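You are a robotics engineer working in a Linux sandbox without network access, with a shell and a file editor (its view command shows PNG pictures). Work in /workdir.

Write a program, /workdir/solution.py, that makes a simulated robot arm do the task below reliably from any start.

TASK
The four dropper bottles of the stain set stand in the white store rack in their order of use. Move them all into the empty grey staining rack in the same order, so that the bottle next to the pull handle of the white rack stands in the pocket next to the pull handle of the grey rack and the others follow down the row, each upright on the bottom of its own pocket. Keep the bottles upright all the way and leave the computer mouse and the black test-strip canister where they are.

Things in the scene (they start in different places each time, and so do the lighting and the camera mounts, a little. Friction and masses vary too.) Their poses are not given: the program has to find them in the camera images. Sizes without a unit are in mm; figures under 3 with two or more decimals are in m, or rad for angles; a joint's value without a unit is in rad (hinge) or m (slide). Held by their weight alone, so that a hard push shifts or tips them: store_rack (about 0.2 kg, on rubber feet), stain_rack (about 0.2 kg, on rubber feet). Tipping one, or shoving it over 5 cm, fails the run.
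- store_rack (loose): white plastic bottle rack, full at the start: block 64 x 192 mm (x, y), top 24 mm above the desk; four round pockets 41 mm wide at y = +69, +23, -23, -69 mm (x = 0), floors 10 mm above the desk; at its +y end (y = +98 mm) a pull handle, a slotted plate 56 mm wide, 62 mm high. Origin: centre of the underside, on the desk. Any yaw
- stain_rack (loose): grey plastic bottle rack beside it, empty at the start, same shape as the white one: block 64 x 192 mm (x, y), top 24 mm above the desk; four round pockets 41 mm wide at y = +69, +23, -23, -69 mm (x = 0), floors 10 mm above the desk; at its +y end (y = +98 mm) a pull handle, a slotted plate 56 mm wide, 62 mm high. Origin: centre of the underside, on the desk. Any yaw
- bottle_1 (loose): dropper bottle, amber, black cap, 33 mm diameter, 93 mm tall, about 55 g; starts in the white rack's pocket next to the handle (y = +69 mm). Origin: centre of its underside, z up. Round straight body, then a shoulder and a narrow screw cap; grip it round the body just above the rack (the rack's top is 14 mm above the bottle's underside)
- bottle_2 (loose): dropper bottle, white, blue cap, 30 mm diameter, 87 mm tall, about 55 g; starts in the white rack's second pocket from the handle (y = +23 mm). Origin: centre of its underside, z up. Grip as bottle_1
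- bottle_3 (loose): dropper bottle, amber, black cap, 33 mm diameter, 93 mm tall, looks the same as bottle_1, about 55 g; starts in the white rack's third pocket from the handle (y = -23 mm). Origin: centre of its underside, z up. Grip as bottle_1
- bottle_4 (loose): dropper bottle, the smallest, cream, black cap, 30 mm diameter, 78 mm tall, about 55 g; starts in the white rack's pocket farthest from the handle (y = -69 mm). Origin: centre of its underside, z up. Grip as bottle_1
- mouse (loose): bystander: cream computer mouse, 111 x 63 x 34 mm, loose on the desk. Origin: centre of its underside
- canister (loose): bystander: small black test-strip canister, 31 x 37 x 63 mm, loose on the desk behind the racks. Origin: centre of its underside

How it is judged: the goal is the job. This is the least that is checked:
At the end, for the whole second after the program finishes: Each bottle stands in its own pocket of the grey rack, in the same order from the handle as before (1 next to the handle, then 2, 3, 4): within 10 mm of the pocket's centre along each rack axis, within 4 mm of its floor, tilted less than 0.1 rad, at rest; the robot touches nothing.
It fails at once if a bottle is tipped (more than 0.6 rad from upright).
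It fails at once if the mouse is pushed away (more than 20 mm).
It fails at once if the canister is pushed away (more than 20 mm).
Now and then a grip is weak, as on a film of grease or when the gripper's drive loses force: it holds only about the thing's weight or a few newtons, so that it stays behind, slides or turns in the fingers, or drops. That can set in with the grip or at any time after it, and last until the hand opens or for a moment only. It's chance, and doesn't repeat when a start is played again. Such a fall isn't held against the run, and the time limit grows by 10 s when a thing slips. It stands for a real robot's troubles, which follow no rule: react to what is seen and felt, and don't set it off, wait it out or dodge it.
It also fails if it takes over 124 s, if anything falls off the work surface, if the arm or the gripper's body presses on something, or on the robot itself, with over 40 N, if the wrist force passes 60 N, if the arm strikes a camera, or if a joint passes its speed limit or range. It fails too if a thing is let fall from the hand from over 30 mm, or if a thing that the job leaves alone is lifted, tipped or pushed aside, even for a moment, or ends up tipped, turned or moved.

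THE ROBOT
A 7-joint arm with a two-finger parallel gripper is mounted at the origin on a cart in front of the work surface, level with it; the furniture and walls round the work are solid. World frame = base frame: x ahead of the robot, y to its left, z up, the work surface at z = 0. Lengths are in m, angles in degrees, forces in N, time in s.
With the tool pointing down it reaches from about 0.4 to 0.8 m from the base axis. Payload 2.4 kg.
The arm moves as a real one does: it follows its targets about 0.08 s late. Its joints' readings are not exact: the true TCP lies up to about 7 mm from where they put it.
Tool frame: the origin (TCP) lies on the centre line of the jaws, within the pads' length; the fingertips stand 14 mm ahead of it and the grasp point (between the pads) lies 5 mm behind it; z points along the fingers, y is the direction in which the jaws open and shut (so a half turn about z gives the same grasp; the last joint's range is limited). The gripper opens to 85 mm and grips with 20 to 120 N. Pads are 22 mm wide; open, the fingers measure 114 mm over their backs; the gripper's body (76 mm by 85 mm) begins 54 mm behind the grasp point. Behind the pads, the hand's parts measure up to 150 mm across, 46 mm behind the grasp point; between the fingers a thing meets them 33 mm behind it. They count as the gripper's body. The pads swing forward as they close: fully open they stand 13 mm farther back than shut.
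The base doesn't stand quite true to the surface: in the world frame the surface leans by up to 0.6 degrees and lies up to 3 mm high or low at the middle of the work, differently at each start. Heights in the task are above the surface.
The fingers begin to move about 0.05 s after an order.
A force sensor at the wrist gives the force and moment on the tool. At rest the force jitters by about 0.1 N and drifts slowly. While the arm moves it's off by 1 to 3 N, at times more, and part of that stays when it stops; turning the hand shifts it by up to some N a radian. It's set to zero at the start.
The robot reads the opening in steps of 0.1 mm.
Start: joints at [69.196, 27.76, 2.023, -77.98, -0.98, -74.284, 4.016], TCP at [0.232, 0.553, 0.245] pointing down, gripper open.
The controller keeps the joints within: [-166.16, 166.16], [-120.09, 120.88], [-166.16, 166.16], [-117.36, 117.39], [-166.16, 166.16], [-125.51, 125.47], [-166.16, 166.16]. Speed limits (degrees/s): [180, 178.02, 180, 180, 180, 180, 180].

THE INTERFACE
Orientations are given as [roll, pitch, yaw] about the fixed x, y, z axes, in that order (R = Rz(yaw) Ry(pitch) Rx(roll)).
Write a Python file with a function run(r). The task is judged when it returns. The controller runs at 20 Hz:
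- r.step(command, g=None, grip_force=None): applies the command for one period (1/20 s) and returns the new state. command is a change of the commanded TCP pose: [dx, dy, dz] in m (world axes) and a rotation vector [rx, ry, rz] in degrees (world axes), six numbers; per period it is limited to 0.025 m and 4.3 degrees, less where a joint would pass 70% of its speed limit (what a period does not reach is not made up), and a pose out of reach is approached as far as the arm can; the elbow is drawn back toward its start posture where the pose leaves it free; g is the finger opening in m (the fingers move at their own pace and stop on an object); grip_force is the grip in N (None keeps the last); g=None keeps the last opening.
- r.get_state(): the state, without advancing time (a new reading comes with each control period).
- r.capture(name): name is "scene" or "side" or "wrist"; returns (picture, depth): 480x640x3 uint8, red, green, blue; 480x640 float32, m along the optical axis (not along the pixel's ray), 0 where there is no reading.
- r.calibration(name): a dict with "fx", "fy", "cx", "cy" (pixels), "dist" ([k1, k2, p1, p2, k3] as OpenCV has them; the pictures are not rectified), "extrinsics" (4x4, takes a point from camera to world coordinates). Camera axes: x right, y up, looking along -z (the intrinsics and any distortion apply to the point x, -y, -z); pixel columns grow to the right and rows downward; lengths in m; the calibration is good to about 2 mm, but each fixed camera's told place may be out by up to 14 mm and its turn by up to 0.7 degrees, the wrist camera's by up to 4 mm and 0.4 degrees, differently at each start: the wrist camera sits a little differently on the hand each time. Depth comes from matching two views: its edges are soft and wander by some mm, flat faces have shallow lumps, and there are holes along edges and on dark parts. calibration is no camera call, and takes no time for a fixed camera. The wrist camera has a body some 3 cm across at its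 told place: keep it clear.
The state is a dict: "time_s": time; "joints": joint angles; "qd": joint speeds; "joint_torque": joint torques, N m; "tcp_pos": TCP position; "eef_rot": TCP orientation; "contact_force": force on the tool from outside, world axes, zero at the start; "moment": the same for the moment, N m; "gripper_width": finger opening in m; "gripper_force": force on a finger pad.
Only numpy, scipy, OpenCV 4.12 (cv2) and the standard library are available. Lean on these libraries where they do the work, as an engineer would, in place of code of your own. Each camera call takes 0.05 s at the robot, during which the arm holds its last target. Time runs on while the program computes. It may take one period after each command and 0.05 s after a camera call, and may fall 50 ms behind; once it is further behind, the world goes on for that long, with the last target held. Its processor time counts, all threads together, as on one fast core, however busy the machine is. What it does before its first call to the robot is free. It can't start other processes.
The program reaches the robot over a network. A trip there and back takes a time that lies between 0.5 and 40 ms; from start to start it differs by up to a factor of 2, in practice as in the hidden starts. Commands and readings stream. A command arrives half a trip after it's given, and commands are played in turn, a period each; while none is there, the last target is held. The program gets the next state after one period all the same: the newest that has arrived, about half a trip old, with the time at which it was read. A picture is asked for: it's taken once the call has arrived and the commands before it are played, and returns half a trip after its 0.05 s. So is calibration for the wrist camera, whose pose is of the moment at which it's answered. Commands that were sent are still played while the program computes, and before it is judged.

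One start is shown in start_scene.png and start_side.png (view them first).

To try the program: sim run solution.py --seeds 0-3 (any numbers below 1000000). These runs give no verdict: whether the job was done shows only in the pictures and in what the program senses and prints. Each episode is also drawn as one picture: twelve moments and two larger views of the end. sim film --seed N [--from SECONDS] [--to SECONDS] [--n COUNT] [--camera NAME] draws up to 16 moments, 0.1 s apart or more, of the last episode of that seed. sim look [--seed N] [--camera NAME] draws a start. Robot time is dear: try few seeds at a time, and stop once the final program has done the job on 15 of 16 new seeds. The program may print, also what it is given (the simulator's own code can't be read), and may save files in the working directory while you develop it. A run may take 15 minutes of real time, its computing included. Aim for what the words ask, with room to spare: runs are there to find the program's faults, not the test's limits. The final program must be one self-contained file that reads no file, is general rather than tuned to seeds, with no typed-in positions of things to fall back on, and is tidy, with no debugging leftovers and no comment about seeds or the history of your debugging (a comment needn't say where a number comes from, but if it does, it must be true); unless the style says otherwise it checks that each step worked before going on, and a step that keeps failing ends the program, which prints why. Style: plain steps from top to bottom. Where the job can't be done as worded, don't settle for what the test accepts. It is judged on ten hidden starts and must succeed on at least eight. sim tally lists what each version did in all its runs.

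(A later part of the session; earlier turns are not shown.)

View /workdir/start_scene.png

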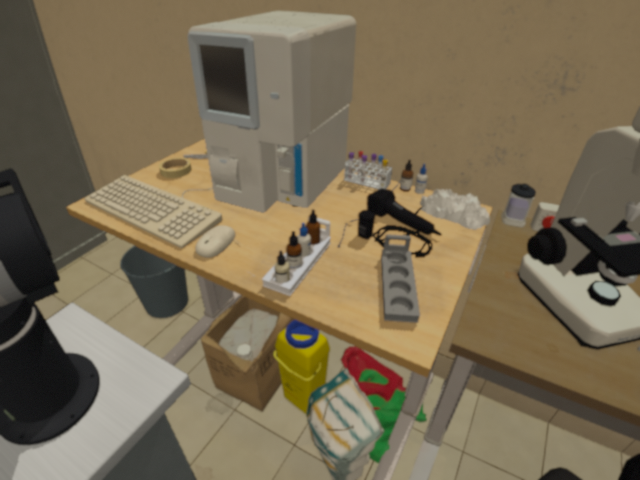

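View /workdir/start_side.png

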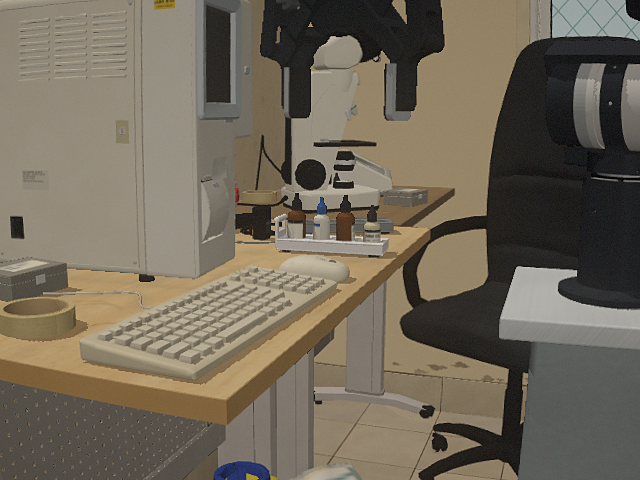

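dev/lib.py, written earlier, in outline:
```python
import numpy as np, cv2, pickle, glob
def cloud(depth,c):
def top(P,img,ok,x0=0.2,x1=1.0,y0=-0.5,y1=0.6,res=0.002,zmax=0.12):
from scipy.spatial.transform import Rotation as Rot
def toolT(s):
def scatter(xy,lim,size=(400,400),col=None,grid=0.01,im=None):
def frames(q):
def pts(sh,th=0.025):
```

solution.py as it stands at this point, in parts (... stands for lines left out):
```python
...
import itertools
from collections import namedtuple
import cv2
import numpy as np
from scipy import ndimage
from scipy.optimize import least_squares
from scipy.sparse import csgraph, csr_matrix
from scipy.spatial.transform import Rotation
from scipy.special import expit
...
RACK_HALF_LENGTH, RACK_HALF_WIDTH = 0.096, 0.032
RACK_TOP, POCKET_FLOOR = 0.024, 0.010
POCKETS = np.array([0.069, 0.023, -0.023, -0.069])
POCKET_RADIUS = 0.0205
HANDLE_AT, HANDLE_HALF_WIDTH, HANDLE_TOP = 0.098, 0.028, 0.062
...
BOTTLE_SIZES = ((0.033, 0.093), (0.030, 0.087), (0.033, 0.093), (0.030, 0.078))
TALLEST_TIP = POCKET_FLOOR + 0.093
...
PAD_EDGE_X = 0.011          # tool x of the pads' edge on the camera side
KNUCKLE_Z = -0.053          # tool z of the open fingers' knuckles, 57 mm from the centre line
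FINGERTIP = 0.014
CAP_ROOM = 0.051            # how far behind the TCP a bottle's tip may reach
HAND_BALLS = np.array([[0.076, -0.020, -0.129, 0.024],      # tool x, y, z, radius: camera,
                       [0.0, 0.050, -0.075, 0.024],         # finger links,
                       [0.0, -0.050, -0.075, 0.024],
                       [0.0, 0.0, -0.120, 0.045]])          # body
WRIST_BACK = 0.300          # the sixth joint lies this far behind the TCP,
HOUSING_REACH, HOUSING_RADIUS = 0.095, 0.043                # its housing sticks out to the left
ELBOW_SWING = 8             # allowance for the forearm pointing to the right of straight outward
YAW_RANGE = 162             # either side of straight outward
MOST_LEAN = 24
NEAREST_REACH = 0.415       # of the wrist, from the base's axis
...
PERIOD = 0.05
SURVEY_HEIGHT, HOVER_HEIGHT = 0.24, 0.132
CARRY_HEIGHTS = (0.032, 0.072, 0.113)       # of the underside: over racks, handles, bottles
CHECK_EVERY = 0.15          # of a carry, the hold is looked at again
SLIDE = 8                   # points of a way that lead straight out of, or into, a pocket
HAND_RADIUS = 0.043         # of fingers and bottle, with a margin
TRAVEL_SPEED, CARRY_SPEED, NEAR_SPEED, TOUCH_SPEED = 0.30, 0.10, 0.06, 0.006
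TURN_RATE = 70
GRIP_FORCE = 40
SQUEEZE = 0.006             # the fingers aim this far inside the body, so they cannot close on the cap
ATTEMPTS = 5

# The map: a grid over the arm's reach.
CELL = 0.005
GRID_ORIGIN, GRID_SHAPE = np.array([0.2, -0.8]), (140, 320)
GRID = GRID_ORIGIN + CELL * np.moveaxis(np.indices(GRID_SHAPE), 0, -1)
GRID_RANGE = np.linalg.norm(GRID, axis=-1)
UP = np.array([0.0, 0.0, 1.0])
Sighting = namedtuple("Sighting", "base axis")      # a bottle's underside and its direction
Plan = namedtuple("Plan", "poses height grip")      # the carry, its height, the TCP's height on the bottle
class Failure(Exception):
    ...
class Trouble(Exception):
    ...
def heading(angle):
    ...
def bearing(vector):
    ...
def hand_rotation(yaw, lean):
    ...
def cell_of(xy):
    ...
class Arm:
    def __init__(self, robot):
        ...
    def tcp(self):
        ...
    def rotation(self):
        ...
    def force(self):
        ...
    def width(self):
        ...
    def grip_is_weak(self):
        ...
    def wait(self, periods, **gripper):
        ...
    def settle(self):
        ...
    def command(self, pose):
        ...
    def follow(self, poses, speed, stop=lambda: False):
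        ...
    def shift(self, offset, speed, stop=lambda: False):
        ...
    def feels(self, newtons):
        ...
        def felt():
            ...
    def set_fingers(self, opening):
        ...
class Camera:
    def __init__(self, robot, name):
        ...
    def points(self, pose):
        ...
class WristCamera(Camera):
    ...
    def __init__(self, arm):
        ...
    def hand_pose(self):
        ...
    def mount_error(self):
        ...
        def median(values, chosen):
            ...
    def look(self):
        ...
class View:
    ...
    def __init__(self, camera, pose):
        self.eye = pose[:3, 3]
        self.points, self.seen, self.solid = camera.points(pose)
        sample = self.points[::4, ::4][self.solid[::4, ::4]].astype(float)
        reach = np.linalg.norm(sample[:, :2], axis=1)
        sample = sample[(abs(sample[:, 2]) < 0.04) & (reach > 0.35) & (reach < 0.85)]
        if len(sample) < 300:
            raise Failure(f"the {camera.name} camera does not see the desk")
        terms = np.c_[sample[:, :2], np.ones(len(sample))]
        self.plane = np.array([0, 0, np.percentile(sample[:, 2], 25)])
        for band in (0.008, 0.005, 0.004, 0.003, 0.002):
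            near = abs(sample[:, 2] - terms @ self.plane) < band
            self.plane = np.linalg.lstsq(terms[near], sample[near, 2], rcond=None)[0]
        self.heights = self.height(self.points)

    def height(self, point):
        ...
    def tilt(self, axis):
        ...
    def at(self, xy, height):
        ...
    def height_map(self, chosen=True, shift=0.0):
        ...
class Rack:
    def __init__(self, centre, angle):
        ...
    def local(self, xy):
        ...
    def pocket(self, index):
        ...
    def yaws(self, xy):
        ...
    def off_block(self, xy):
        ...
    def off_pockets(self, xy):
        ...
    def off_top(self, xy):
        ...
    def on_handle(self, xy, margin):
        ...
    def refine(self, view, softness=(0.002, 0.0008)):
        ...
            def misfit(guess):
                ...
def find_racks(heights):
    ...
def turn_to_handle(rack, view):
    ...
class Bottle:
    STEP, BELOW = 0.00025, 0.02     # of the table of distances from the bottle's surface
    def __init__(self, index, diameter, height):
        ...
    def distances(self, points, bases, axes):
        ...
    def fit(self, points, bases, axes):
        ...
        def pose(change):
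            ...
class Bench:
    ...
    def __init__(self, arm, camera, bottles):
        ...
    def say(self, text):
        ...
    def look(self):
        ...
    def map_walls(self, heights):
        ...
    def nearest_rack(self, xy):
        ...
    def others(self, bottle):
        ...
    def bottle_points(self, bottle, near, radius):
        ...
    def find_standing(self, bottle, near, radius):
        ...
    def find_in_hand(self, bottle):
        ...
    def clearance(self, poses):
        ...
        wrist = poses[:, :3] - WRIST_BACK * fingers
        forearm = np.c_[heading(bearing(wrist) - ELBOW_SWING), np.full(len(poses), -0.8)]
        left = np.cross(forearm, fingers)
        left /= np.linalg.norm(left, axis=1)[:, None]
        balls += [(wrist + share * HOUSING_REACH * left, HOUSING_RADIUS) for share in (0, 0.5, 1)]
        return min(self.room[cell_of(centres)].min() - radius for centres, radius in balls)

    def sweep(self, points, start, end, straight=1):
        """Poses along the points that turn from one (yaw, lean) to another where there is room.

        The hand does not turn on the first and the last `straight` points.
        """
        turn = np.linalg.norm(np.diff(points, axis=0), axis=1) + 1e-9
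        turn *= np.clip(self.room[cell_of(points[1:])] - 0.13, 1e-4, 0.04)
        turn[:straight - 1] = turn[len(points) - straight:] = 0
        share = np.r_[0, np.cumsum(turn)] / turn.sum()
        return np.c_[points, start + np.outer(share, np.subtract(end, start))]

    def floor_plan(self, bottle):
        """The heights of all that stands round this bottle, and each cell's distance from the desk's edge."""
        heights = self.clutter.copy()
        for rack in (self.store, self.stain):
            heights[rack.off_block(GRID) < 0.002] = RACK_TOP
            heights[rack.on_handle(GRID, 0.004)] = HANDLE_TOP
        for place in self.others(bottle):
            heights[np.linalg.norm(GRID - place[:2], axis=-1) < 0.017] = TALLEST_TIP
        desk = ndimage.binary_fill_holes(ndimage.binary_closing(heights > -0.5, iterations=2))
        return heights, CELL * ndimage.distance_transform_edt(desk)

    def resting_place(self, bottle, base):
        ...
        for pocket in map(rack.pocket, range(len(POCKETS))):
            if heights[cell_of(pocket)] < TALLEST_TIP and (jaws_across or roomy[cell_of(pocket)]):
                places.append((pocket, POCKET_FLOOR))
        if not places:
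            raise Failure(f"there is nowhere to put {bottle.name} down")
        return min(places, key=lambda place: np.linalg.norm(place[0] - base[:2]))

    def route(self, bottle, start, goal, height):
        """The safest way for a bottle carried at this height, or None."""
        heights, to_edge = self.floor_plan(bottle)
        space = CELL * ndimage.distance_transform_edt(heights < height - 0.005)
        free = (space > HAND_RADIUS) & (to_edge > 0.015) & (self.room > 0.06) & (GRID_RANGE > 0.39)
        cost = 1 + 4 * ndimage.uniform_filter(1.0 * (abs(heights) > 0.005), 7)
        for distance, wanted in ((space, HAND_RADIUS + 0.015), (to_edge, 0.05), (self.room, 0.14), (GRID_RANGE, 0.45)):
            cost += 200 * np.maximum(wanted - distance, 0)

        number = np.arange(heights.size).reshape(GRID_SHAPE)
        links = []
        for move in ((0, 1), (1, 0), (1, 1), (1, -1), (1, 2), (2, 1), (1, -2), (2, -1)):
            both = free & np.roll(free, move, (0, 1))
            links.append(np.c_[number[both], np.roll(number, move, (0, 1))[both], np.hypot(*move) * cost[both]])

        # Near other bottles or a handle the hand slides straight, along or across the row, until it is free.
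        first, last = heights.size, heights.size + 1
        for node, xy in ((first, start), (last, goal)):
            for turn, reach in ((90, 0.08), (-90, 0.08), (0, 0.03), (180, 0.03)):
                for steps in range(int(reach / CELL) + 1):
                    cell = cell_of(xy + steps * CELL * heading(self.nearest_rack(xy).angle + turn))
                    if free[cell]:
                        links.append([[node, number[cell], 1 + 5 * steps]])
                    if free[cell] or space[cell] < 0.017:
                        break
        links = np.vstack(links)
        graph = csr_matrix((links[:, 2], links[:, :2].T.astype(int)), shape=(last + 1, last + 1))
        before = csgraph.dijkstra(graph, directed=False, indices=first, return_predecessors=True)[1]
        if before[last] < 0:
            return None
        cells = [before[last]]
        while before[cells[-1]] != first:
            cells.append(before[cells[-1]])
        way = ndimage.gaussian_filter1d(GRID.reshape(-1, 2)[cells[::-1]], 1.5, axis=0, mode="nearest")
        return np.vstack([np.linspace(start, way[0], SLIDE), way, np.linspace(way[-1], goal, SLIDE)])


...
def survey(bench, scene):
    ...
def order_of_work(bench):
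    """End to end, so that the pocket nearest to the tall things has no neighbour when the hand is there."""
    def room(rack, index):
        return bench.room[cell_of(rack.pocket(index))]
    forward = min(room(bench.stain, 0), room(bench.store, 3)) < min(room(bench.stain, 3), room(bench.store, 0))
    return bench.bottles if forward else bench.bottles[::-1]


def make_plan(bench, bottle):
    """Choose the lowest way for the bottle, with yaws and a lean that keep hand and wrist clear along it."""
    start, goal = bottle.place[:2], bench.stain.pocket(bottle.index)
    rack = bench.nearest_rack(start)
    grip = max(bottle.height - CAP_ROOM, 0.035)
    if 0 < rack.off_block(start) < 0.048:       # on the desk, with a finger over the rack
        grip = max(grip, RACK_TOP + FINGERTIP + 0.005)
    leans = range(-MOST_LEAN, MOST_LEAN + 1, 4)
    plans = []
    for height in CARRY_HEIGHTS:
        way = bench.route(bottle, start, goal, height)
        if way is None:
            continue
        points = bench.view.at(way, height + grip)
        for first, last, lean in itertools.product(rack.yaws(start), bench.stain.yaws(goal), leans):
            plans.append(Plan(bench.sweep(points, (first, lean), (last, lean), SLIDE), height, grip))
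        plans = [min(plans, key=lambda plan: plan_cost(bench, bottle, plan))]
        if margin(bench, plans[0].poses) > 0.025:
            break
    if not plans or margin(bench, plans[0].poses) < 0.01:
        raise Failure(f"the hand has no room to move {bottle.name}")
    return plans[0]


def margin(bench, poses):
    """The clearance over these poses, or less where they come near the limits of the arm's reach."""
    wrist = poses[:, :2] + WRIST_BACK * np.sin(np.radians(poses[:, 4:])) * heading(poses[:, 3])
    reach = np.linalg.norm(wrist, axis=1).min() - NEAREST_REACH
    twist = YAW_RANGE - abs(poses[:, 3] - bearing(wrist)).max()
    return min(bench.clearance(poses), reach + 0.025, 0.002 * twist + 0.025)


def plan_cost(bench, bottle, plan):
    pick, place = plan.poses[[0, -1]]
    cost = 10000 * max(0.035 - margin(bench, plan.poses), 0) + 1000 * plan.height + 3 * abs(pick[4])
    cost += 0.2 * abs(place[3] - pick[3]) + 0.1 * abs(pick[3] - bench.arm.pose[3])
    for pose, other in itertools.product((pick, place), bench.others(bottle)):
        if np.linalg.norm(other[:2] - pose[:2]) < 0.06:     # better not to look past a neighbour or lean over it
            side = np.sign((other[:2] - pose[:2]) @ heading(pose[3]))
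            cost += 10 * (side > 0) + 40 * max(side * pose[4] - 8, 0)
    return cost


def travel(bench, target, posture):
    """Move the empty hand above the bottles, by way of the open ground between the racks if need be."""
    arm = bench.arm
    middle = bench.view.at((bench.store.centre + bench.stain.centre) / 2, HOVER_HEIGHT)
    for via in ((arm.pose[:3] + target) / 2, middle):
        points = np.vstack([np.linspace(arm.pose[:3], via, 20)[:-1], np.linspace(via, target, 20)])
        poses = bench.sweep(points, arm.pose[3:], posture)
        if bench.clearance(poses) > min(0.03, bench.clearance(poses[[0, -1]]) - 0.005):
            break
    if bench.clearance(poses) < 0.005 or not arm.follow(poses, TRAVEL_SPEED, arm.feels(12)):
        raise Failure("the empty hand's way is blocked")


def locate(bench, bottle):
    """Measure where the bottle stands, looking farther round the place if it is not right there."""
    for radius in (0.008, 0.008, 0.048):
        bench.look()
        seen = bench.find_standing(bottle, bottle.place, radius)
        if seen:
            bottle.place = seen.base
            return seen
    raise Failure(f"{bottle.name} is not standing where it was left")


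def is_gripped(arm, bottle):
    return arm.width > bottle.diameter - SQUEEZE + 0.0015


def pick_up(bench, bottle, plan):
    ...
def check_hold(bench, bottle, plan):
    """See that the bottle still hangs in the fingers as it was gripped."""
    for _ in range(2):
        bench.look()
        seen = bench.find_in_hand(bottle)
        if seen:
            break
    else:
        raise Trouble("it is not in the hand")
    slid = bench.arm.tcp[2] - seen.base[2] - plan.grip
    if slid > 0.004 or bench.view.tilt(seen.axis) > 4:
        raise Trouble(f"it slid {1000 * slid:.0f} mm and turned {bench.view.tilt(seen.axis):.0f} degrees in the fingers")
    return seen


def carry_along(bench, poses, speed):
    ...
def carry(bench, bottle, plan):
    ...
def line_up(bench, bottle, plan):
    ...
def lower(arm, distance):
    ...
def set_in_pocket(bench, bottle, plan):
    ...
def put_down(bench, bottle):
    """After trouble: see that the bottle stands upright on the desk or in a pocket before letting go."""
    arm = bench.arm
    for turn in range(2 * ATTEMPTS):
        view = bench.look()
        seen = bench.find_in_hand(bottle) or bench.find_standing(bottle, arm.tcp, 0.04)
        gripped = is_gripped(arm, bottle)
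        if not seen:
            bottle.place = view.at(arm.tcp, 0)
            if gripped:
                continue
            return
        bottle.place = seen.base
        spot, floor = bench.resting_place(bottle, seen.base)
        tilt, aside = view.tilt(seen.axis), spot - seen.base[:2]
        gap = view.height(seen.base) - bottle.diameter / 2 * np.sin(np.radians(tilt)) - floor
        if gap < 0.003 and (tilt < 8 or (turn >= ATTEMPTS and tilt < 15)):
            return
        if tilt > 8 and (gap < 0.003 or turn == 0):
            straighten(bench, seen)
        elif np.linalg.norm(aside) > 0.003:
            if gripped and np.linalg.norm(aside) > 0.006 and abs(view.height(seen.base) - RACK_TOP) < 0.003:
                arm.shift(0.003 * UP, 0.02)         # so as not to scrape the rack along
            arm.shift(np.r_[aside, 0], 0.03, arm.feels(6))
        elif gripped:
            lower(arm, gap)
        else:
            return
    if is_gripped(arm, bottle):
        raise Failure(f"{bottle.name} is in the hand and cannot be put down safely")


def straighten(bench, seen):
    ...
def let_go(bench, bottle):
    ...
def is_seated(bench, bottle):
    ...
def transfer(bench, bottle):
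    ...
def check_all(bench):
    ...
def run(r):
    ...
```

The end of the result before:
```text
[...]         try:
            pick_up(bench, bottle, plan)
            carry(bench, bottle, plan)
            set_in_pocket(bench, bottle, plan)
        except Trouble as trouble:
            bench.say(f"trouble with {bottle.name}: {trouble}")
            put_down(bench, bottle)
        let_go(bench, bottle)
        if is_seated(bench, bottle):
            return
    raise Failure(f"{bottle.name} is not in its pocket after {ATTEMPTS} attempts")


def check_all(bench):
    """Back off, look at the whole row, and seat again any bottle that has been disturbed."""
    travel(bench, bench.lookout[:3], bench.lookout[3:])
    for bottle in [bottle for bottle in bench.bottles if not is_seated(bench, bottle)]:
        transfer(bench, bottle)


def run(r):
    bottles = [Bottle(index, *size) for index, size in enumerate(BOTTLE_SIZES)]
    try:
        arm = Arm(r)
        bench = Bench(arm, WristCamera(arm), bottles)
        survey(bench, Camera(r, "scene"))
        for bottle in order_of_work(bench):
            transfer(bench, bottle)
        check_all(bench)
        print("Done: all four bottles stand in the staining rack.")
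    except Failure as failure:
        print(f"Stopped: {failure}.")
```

```bash
cd /workdir; python3 - <<'E'
s=open('solution.py').read()
def rep(a,b):
    global s
    assert a in s,a
    s=s.replace(a,b)
rep('''        for band in (0.008, 0.005, 0.004, 0.003, 0.002):
            near = abs(sample[:, 2] - terms @ self.plane) < band
            self.plane = np.linalg.lstsq(terms[near], sample[near, 2], rcond=None)[0]
''','''        for band in (0.008, 0.005, 0.004, 0.003, 0.002):
            near = abs(sample[:, 2] - terms @ self.plane) < band
            level = 0.01 * np.sqrt(near.sum()) * np.eye(2, 3)       # steadies the slope if only a strip is seen
            self.plane = np.linalg.lstsq(np.r_[terms[near], level], np.r_[sample[near, 2], 0, 0], rcond=None)[0]
''')
rep("    return arm.width > bottle.diameter - SQUEEZE + 0.0015\n",'''    """Whether the fingers have closed and were stopped by the bottle's body."""
    return 0.0015 - SQUEEZE < arm.width - bottle.diameter < 0.012
''')
rep("elif np.linalg.norm(aside) > 0.003:","elif np.linalg.norm(aside) > 0.002:")
rep('''    slid = bench.arm.tcp[2] - seen.base[2] - plan.grip
    if slid > 0.004 or bench.view.tilt(seen.axis) > 4:
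        raise Trouble(f"it slid {1000 * slid:.0f} mm and turned {bench.view.tilt(seen.axis):.0f} degrees in the fingers")
''','''    slid, tilt = bench.arm.tcp[2] - seen.base[2] - plan.grip, bench.view.tilt(seen.axis)
    if slid > 0.004 or tilt > 4:
        raise Trouble(f"it slid {1000 * slid:.0f} mm and turned {tilt:.0f} degrees in the fingers")
''')
open('solution.py','w').write(s)
E
cd dev; cat > mc.py <<'E'
from lib import *
import sys,time,collections;sys.path.insert(0,'..')
import solution as S
rng=np.random.default_rng(int(sys.argv[1]))
class Fake:
    def __init__(s,d): s.d=d
    def calibration(s,n): return s.d[n][1]
    def capture(s,n): return s.d[n][0]
class A:
    def follow(s,p,*a): s.pose=p[-1].copy();s.cl.append(b.clearance(p));s.tw.append(S.margin(b,p));return True
    def feels(s,n): return None
bottles=[S.Bottle(i,*z) for i,z in enumerate(S.BOTTLE_SIZES)]
M=[];Hs=collections.Counter();TC=[];fails=0;n=0;TW=[]
for f in sorted(glob.glob('p0_*.pkl'))[int(sys.argv[1])::4]:
    d=pickle.load(open(f,'rb'))
    cam=S.Camera(Fake(d),'scene');v=S.View(cam,cam.told_pose);H=v.height_map();racks=S.find_racks(H)
    b=S.Bench(A(),None,bottles);b.map_walls(H);b.view=v;b.clutter=H.copy()
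    for rk in racks: b.clutter[rk.off_block(S.GRID)<0.02]=0
    for it in range(25):
        rs=[S.Rack(k.centre+rng.uniform(-.006,.006,2),rng.uniform(0,360)) for k in racks];rng.shuffle(rs)
        if ((rs[0].off_block(S.GRID)<0.008)&(rs[1].off_block(S.GRID)<0.008)).any(): continue
        b.store,b.stain=rs;n+=1
        mid=(rs[0].centre+rs[1].centre)/2;b.arm.pose=np.r_[mid-[0.035,0],0.24,10,0];look=b.arm.pose.copy();b.arm.cl=[];b.arm.tw=[]
        for o in bottles:o.place=v.at(b.store.pocket(o.index),0.01)
        try:
            for o in S.order_of_work(b):
                p=S.make_plan(b,o);M.append(S.margin(b,p.poses));Hs[p.height]+=1
                if M[-1]<0.02: print('tight',round(M[-1],3),round(b.clearance(p.poses),3),p.poses[[0,-1]].round(3).tolist())
                S.travel(b,v.at(o.place,S.HOVER_HEIGHT),p.poses[0,3:])
                o.place=v.at(b.stain.pocket(o.index),0.01);b.arm.pose=p.poses[-1].copy();b.arm.pose[2]=0.132
            S.travel(b,look[:3],look[3:])
        except S.Failure as e: print('FAIL',e,[(k.centre,k.angle) for k in rs]);fails+=1
        TC+=b.arm.cl;TW+=b.arm.tw
print(n,'fails',fails,Hs,'margin',np.percentile(M,[0,1,5,50]),'travel',np.percentile(TC,[0,1,5,50]),np.percentile(TW,[0,1,5,50]))
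E
for i in 0 1 2 3; do OMP_NUM_THREADS=1 python3 mc.py $i > mc$i.txt & done; wait; cat mc?.txt
```

```text
tight 0.019 0.019 [[0.524, -0.308, 0.068, 86.173, 12.0], [0.531, -0.129, 0.07, -149.754, 12.0]]
tight 0.01 0.01 [[0.528, -0.317, 0.061, -96.478, -12.0], [0.537, -0.189, 0.062, -20.609, -12.0]]
tight 0.016 0.016 [[0.568, -0.426, 0.071, -43.165, -12.0], [0.539, -0.169, 0.072, -1.83, -12.0]]
tight 0.02 0.02 [[0.481, -0.096, 0.065, -102.737, 4.0], [0.458, -0.339, 0.065, -32.308, 4.0]]
FAIL the hand has no room to move bottle 4 [(array([ 0.5238, -0.3738]), 235.8435830368969), (array([ 0.4756, -0.1614]), 173.2537787670967)]
FAIL the hand has no room to move bottle 1 [(array([ 0.4654, -0.1661]), 0.10824843849224663), (array([ 0.5229, -0.3708]), 50.01540448327112)]
FAIL the hand has no room to move bottle 1 [(array([ 0.4724, -0.1611]), 353.45819623384574), (array([ 0.5241, -0.3759]), 352.68793506347635)]
tight 0.012 0.012 [[0.543, -0.307, 0.064, 66.258, 12.0], [0.528, -0.13, 0.065, -148.932, 12.0]]
tight 0.011 0.011 [[0.543, -0.171, 0.146, -5.58, -12.0], [0.548, -0.315, 0.145, -109.384, -12.0]]
tight 0.016 0.016 [[0.506, -0.093, 0.085, -109.626, 16.0], [0.529, -0.319, 0.082, 82.495, 16.0]]
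tight 0.019 0.019 [[0.534, -0.314, 0.082, 78.144, 16.0], [0.5, -0.095, 0.085, -110.946, 16.0]]
tight 0.017 0.017 [[0.494, -0.109, 0.069, -108.251, 12.0], [0.528, -0.315, 0.072, 70.059, 12.0]]
tight 0.018 0.018 [[0.513, -0.11, 0.063, 57.7, -24.0], [0.506, -0.31, 0.064, -95.068, -24.0]]
tight 0.012 0.012 [[0.535, -0.205, 0.064, -26.295, 12.0], [0.524, -0.315, 0.065, 75.06, 12.0]]
FAIL the hand has no room to move bottle 1 [(array([ 0.5141, -0.376 ]), 5.234987289966977), (array([ 0.4831, -0.1658]), 353.7950202698995)]
tight 0.011 0.011 [[0.528, -0.331, 0.085, 67.421, -4.0], [0.489, -0.116, 0.083, 75.521, -4.0]]
142 fails 4 Counter({0.032: 551, 0.072: 4, 0.113: 3}) margin [0.0102 0.0155 0.0296 0.0421] travel [0.007  0.0152 0.025  0.0455] [0.007  0.0152 0.025  0.044 ]
tight 0.018 0.018 [[0.543, -0.331, 0.073, 55.392, 16.0], [0.521, -0.11, 0.076, -132.431, 16.0]]
tight 0.013 0.013 [[0.538, -0.322, 0.086, 67.246, 16.0], [0.52, -0.096, 0.087, -122.92, 16.0]]
tight 0.012 0.012 [[0.545, -0.321, 0.079, 54.242, 12.0], [0.544, -0.19, 0.08, -25.393, 12.0]]
tight 0.012 0.012 [[0.517, -0.31, 0.069, 82.281, -8.0], [0.492, -0.092, 0.069, 67.253, -8.0]]
FAIL the hand has no room to move bottle 1 [(array([ 0.4606, -0.1571]), 340.0936400154979), (array([ 0.5156, -0.3741]), 15.309300199777528)]
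tight 0.012 0.012 [[0.51, -0.098, 0.074, -120.611, 12.0], [0.541, -0.302, 0.072, 76.192, 12.0]]
tight 0.011 0.011 [[0.533, -0.171, 0.08, -9.78, -8.0], [0.58, -0.407, 0.079, -27.253, -8.0]]
FAIL the hand has no room to move bottle 4 [(array([ 0.4796, -0.162 ]), 166.70953387955666), (array([ 0.5054, -0.3884]), 139.3839206665922)]
150 fails 2 Counter({0.032: 591, 0.072: 6, 0.113: 1}) margin [0.0109 0.021  0.032  0.042 ] travel [0.0072 0.0129 0.0237 0.0443] [0.0072 0.0129 0.0237 0.0424]
tight 0.016 0.016 [[0.528, -0.315, 0.06, 69.307, 12.0], [0.516, -0.11, 0.06, -139.062, 12.0]]
tight 0.016 0.016 [[0.535, -0.186, 0.06, -17.79, 24.0], [0.569, -0.377, 0.061, 1.445, 24.0]]
tight 0.012 0.012 [[0.536, -0.169, 0.08, -9.822, -12.0], [0.576, -0.396, 0.08, -14.21, -12.0]]
FAIL the empty hand's way is blocked [(array([ 0.5114, -0.3826]), 350.3177982950458), (array([ 0.4631, -0.1579]), 263.96054153433147)]
FAIL the hand has no room to move bottle 4 [(array([ 0.4901, -0.1698]), 170.96184403929013), (array([ 0.5113, -0.3798]), 223.94733443656497)]
tight 0.014 0.014 [[0.555, -0.149, 0.148, -162.074, 16.0], [0.536, -0.318, 0.147, 69.717, 16.0]]
tight 0.011 0.011 [[0.575, -0.391, 0.066, -2.474, 24.0], [0.555, -0.194, 0.067, -16.518, 24.0]]
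FAIL the hand has no room to move bottle 4 [(array([ 0.5137, -0.3896]), 197.1498221778236), (array([ 0.4872, -0.1741]), 165.86098433723868)]
tight 0.014 0.014 [[0.498, -0.311, 0.053, -95.33, -16.0], [0.527, -0.19, 0.053, -34.685, -16.0]]
FAIL the hand has no room to move bottle 1 [(array([ 0.4981, -0.3793]), 309.2519031365067), (array([ 0.4692, -0.15  ]), 0.7729353438074282)]
FAIL the hand has no room to move bottle 4 [(array([ 0.4706, -0.1495]), 159.7321411631145), (array([ 0.4947, -0.3802]), 162.48662888256956)]
FAIL the hand has no room to move bottle 4 [(array([ 0.4624, -0.1522]), 173.26026224562202), (array([ 0.4953, -0.3833]), 168.41192946235765)]
148 fails 6 Counter({0.032: 564, 0.072: 11, 0.113: 4}) margin [0.0109 0.0207 0.0318 0.042 ] travel [0.008  0.017  0.0237 0.0455] [0.008  0.017  0.0237 0.0443]
tight 0.017 0.017 [[0.527, -0.319, 0.063, 61.032, 16.0], [0.532, -0.126, 0.066, -160.295, 16.0]]
tight 0.012 0.012 [[0.503, -0.098, 0.065, -119.11, 12.0], [0.524, -0.312, 0.062, 73.4, 12.0]]
tight 0.017 0.017 [[0.552, -0.323, 0.062, 49.903, -4.0], [0.477, -0.089, 0.065, 76.736, -4.0]]
tight 0.018 0.018 [[0.507, -0.302, 0.063, 88.828, -8.0], [0.522, -0.201, 0.064, 138.067, -8.0]]
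FAIL the empty hand's way is blocked [(array([ 0.5067, -0.3902]), 3.84183982798318), (array([ 0.4741, -0.1773]), 268.97662432399926)]
FAIL the hand has no room to move bottle 4 [(array([ 0.5014, -0.3895]), 149.94295012657113), (array([ 0.4718, -0.1711]), 166.48616281071642)]
tight 0.013 0.013 [[0.539, -0.178, 0.067, 0.542, -12.0], [0.535, -0.326, 0.065, -121.101, -12.0]]
tight 0.016 0.016 [[0.447, -0.336, 0.08, -38.684, -24.0], [0.536, -0.129, 0.081, 29.003, -24.0]]
tight 0.013 0.013 [[0.51, -0.099, 0.081, -124.184, 16.0], [0.441, -0.375, 0.08, -184.872, 16.0]]
FAIL the hand has no room to move bottle 1 [(array([ 0.5049, -0.3856]), 45.86364353300806), (array([ 0.4754, -0.1579]), 352.93754740418416)]
FAIL the hand has no room to move bottle 4 [(array([ 0.4733, -0.1543]), 173.02012366865546), (array([ 0.5081, -0.3831]), 192.3577516804799)]
FAIL the hand has no room to move bottle 4 [(array([ 0.474 , -0.1579]), 257.0654519101148), (array([ 0.5036, -0.3835]), 309.4378822643215)]
149 fails 5 Counter({0.032: 569, 0.072: 13, 0.113: 2}) margin [0.012  0.0178 0.0314 0.042 ] travel [0.0072 0.0144 0.0265 0.0455] [0.0072 0.0144 0.0265 0.044 ]
```

```bash
cd /workdir; python3 - <<'E'
s=open('solution.py').read()
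def between(a,b,new):
    global s
    i=s.index(a);j=s.index(b,i);s=s[:i]+new+s[j:]
def rep(a,b):
    global s
    assert a in s,a
    s=s.replace(a,b)
between('    def sweep(self','    def floor_plan(self','''    def sweep(self, points, start, end, lateness, straight=1):
        """Poses along the points that turn from one (yaw, lean) to another where there is room.

        Lateness moves the turn toward the end, or the start if negative. The hand does not
        turn on the first and the last `straight` points.
        """
        turn = np.linalg.norm(np.diff(points, axis=0), axis=1) + 1e-9
        turn *= np.clip(self.room[cell_of(points[1:])] - 0.13, 1e-4, 0.04) * np.exp(lateness * turn.cumsum() / turn.sum())
        turn[:straight - 1] = turn[len(points) - straight:] = 0
        share = np.r_[0, np.cumsum(turn)] / turn.sum()
        return np.c_[points, start + np.outer(share, np.subtract(end, start))]

''')
rep('''    def route(self, bottle, start, goal, height):
        """The safest way for a bottle carried at this height, or None."""''','''    def route(self, bottle, start, goal, height, reach):
        """The safest way for a bottle carried at this height, this far from the base if it can, or None."""''')
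rep("(GRID_RANGE, 0.45)","(GRID_RANGE, reach)")
between('def make_plan','def locate','''def make_plan(bench, bottle):
    """Choose a low way for the bottle, with yaws and a lean that keep hand and wrist clear along it."""
    start, goal = bottle.place[:2], bench.stain.pocket(bottle.index)
    rack = bench.nearest_rack(start)
    grip = max(bottle.height - CAP_ROOM, 0.035)
    if 0 < rack.off_block(start) < 0.048:       # on the desk, with a finger over the rack
        grip = max(grip, RACK_TOP + FINGERTIP + 0.005)
    postures = list(itertools.product(rack.yaws(start), bench.stain.yaws(goal), range(-MOST_LEAN, MOST_LEAN + 1, 4)))
    plans = []
    for height, reach in itertools.product(CARRY_HEIGHTS, (0.45, 0.56)):
        way = bench.route(bottle, start, goal, height, reach)
        if way is None:
            continue
        points = bench.view.at(way, height + grip)
        for lateness in LATENESS:
            plans += [Plan(bench.sweep(points, (first, lean), (last, lean), lateness, SLIDE), height, grip)
                      for first, last, lean in postures]
            plans = [min(plans, key=lambda plan: plan_cost(bench, bottle, plan))]
            if margin(bench, plans[0].poses) > GOOD_MARGIN:
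                return plans[0]
    if not plans or margin(bench, plans[0].poses) < LEAST_MARGIN:
        raise Failure(f"the hand has no room to move {bottle.name}")
    return plans[0]


def margin(bench, poses):
    """The clearance over these poses, or less where they come near the limits of the arm's reach."""
    wrist = poses[:, :2] + WRIST_BACK * np.sin(np.radians(poses[:, 4:])) * heading(poses[:, 3])
    reach = np.linalg.norm(wrist, axis=1).min() - NEAREST_REACH
    twist = YAW_RANGE - abs(poses[:, 3] - bearing(wrist)).max()
    return min(bench.clearance(poses), GOOD_MARGIN + reach, GOOD_MARGIN + 0.002 * twist)


def plan_cost(bench, bottle, plan):
    pick, place = plan.poses[[0, -1]]
    cost = 1e6 * max(GOOD_MARGIN + 0.012 - margin(bench, plan.poses), 0) ** 2 + 2000 * plan.height + 3 * abs(pick[4])
    cost += 0.2 * abs(place[3] - pick[3]) + 0.1 * abs(pick[3] - bench.arm.pose[3])
    for pose, other in itertools.product((pick, place), bench.others(bottle)):
        if np.linalg.norm(other[:2] - pose[:2]) < 0.06:     # better not to look past a neighbour or lean over it
            side = np.sign((other[:2] - pose[:2]) @ heading(pose[3]))
            cost += 10 * (side > 0) + 10 * max(side * pose[4] - 8, 0) ** 2
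    return cost


def travel(bench, target, posture):
    """Move the empty hand above the bottles, by way of more open ground if the direct way is tight."""
    arm = bench.arm
    centres = sorted((bench.store.centre, bench.stain.centre), key=lambda centre: bench.room[cell_of(centre)])
    detours = bench.view.at([np.mean(centres, axis=0), centres[1]], HOVER_HEIGHT)
    ways = []
    for via, lateness in itertools.product([(arm.pose[:3] + target) / 2, *detours], LATENESS):
        points = np.vstack([np.linspace(arm.pose[:3], via, 20)[:-1], np.linspace(via, target, 20)])
        ways.append(bench.sweep(points, arm.pose[3:], posture, lateness))
    enough = min(GOOD_MARGIN, margin(bench, ways[0][[0, -1]]) - 0.003)
    way = max(ways, key=lambda poses: min(margin(bench, poses), enough))
    if bench.clearance(way) < LEAST_MARGIN / 2 or not arm.follow(way, TRAVEL_SPEED, arm.feels(12)):
        raise Failure("the empty hand's way is blocked")


''')
rep("TURN_RATE = 70\n","TURN_RATE = 70\nLATENESS = (0, -5, 5)       # a turn is spread along the way, or made early, or late\nGOOD_MARGIN, LEAST_MARGIN = 0.028, 0.010    # between the arm and the tall things\n")
open('solution.py','w').write(s)
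E
cd dev; sed -i 's/p=S.make_plan(b,o);/t0=time.process_time();p=S.make_plan(b,o);TT.append(time.process_time()-t0);NB+=[np.sign((x[:2]-q[:2])@S.heading(q[3]))*q[4] for q in p.poses[[0,-1]] for x in b.others(o) if np.linalg.norm(x[:2]-q[:2])<0.06];/; s/^M=\[\];/TT=[];NB=[];M=[];/; $ a print("time",np.percentile(TT,[50,95,100]),"lean over nb",collections.Counter(x for x in NB if x>8))' mc.py; for i in 0 1 2 3; do OMP_NUM_THREADS=1 python3 mc.py $i > mc$i.txt & done; wait; cat mc?.txt
```

```text
tight 0.019 0.019 [[0.524, -0.308, 0.068, 86.173, 12.0], [0.531, -0.129, 0.07, -149.754, 12.0]]
tight 0.017 0.017 [[0.528, -0.317, 0.061, -96.478, -12.0], [0.537, -0.189, 0.062, -20.609, -12.0]]
tight 0.017 0.017 [[0.534, -0.166, 0.072, 0.108, -12.0], [0.567, -0.318, 0.071, 50.015, -12.0]]
tight 0.012 0.012 [[0.543, -0.307, 0.064, 66.258, 12.0], [0.528, -0.13, 0.065, -148.932, 12.0]]
tight 0.016 0.016 [[0.506, -0.093, 0.085, 70.374, -16.0], [0.529, -0.319, 0.082, -97.505, -16.0]]
tight 0.019 0.019 [[0.534, -0.314, 0.082, 78.144, 16.0], [0.5, -0.095, 0.085, -110.946, 16.0]]
tight 0.017 0.017 [[0.494, -0.109, 0.069, 71.749, -12.0], [0.528, -0.315, 0.072, -109.941, -12.0]]
tight 0.018 0.018 [[0.513, -0.11, 0.063, 57.7, -24.0], [0.506, -0.31, 0.064, -95.068, -24.0]]
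tight 0.017 0.017 [[0.535, -0.205, 0.064, -26.295, -12.0], [0.524, -0.315, 0.065, 75.06, -12.0]]
tight 0.017 0.017 [[0.528, -0.331, 0.085, 67.421, 16.0], [0.489, -0.116, 0.083, -104.479, 16.0]]
142 fails 0 Counter({0.032: 559, 0.072: 5, 0.113: 4}) margin [0.0122 0.0174 0.0303 0.0442] travel [0.0092 0.019  0.0286 0.0482] [0.0092 0.019  0.0286 0.0469]
time [0.029  0.0359 0.4486] lean over nb Counter({np.float64(16.0): 5, np.float64(12.0): 2})
tight 0.018 0.018 [[0.543, -0.331, 0.073, 55.392, 16.0], [0.521, -0.11, 0.076, -132.431, 16.0]]
tight 0.013 0.013 [[0.538, -0.322, 0.086, 67.246, 16.0], [0.52, -0.096, 0.087, -122.92, 16.0]]
tight 0.018 0.018 [[0.517, -0.31, 0.15, 82.281, 16.0], [0.492, -0.092, 0.15, -112.747, 16.0]]
tight 0.014 0.014 [[0.51, -0.098, 0.074, 59.389, -12.0], [0.541, -0.302, 0.072, 76.192, -12.0]]
150 fails 0 Counter({0.032: 591, 0.072: 6, 0.113: 3}) margin [0.0129 0.022  0.0322 0.0433] travel [0.0122 0.022  0.0281 0.0464] [0.0122 0.022  0.0281 0.0455]
time [0.0305 0.0357 0.4382] lean over nb Counter({np.float64(12.0): 3, np.float64(16.0): 1})
tight 0.016 0.016 [[0.528, -0.315, 0.06, 69.307, 12.0], [0.516, -0.11, 0.06, -139.062, 12.0]]
tight 0.014 0.014 [[0.555, -0.149, 0.148, -162.074, 16.0], [0.536, -0.318, 0.147, 69.717, 16.0]]
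tight 0.013 0.013 [[0.58, -0.369, 0.066, -162.85, -16.0], [0.554, -0.191, 0.067, -14.139, -16.0]]
tight 0.017 0.017 [[0.498, -0.311, 0.053, 84.67, 12.0], [0.527, -0.19, 0.053, -34.685, 12.0]]
148 fails 0 Counter({0.032: 574, 0.072: 13, 0.113: 5}) margin [0.0129 0.0221 0.032  0.0443] travel [0.014  0.022  0.028  0.0471] [0.014  0.022  0.0277 0.0464]
time [0.0295 0.0481 0.4304] lean over nb Counter({np.float64(16.0): 3})
tight 0.012 0.012 [[0.503, -0.098, 0.065, -119.11, 12.0], [0.524, -0.312, 0.062, 73.4, 12.0]]
tight 0.019 0.019 [[0.447, -0.336, 0.12, -38.684, -24.0], [0.536, -0.129, 0.121, 29.003, -24.0]]
149 fails 0 Counter({0.032: 578, 0.072: 11, 0.113: 7}) margin [0.012  0.0222 0.032  0.0426] travel [0.012  0.0205 0.0286 0.0464] [0.012  0.0205 0.0286 0.0456]
time [0.0307 0.0552 0.461 ] lean over nb Counter({np.float64(16.0): 4, np.float64(12.0): 2})
```

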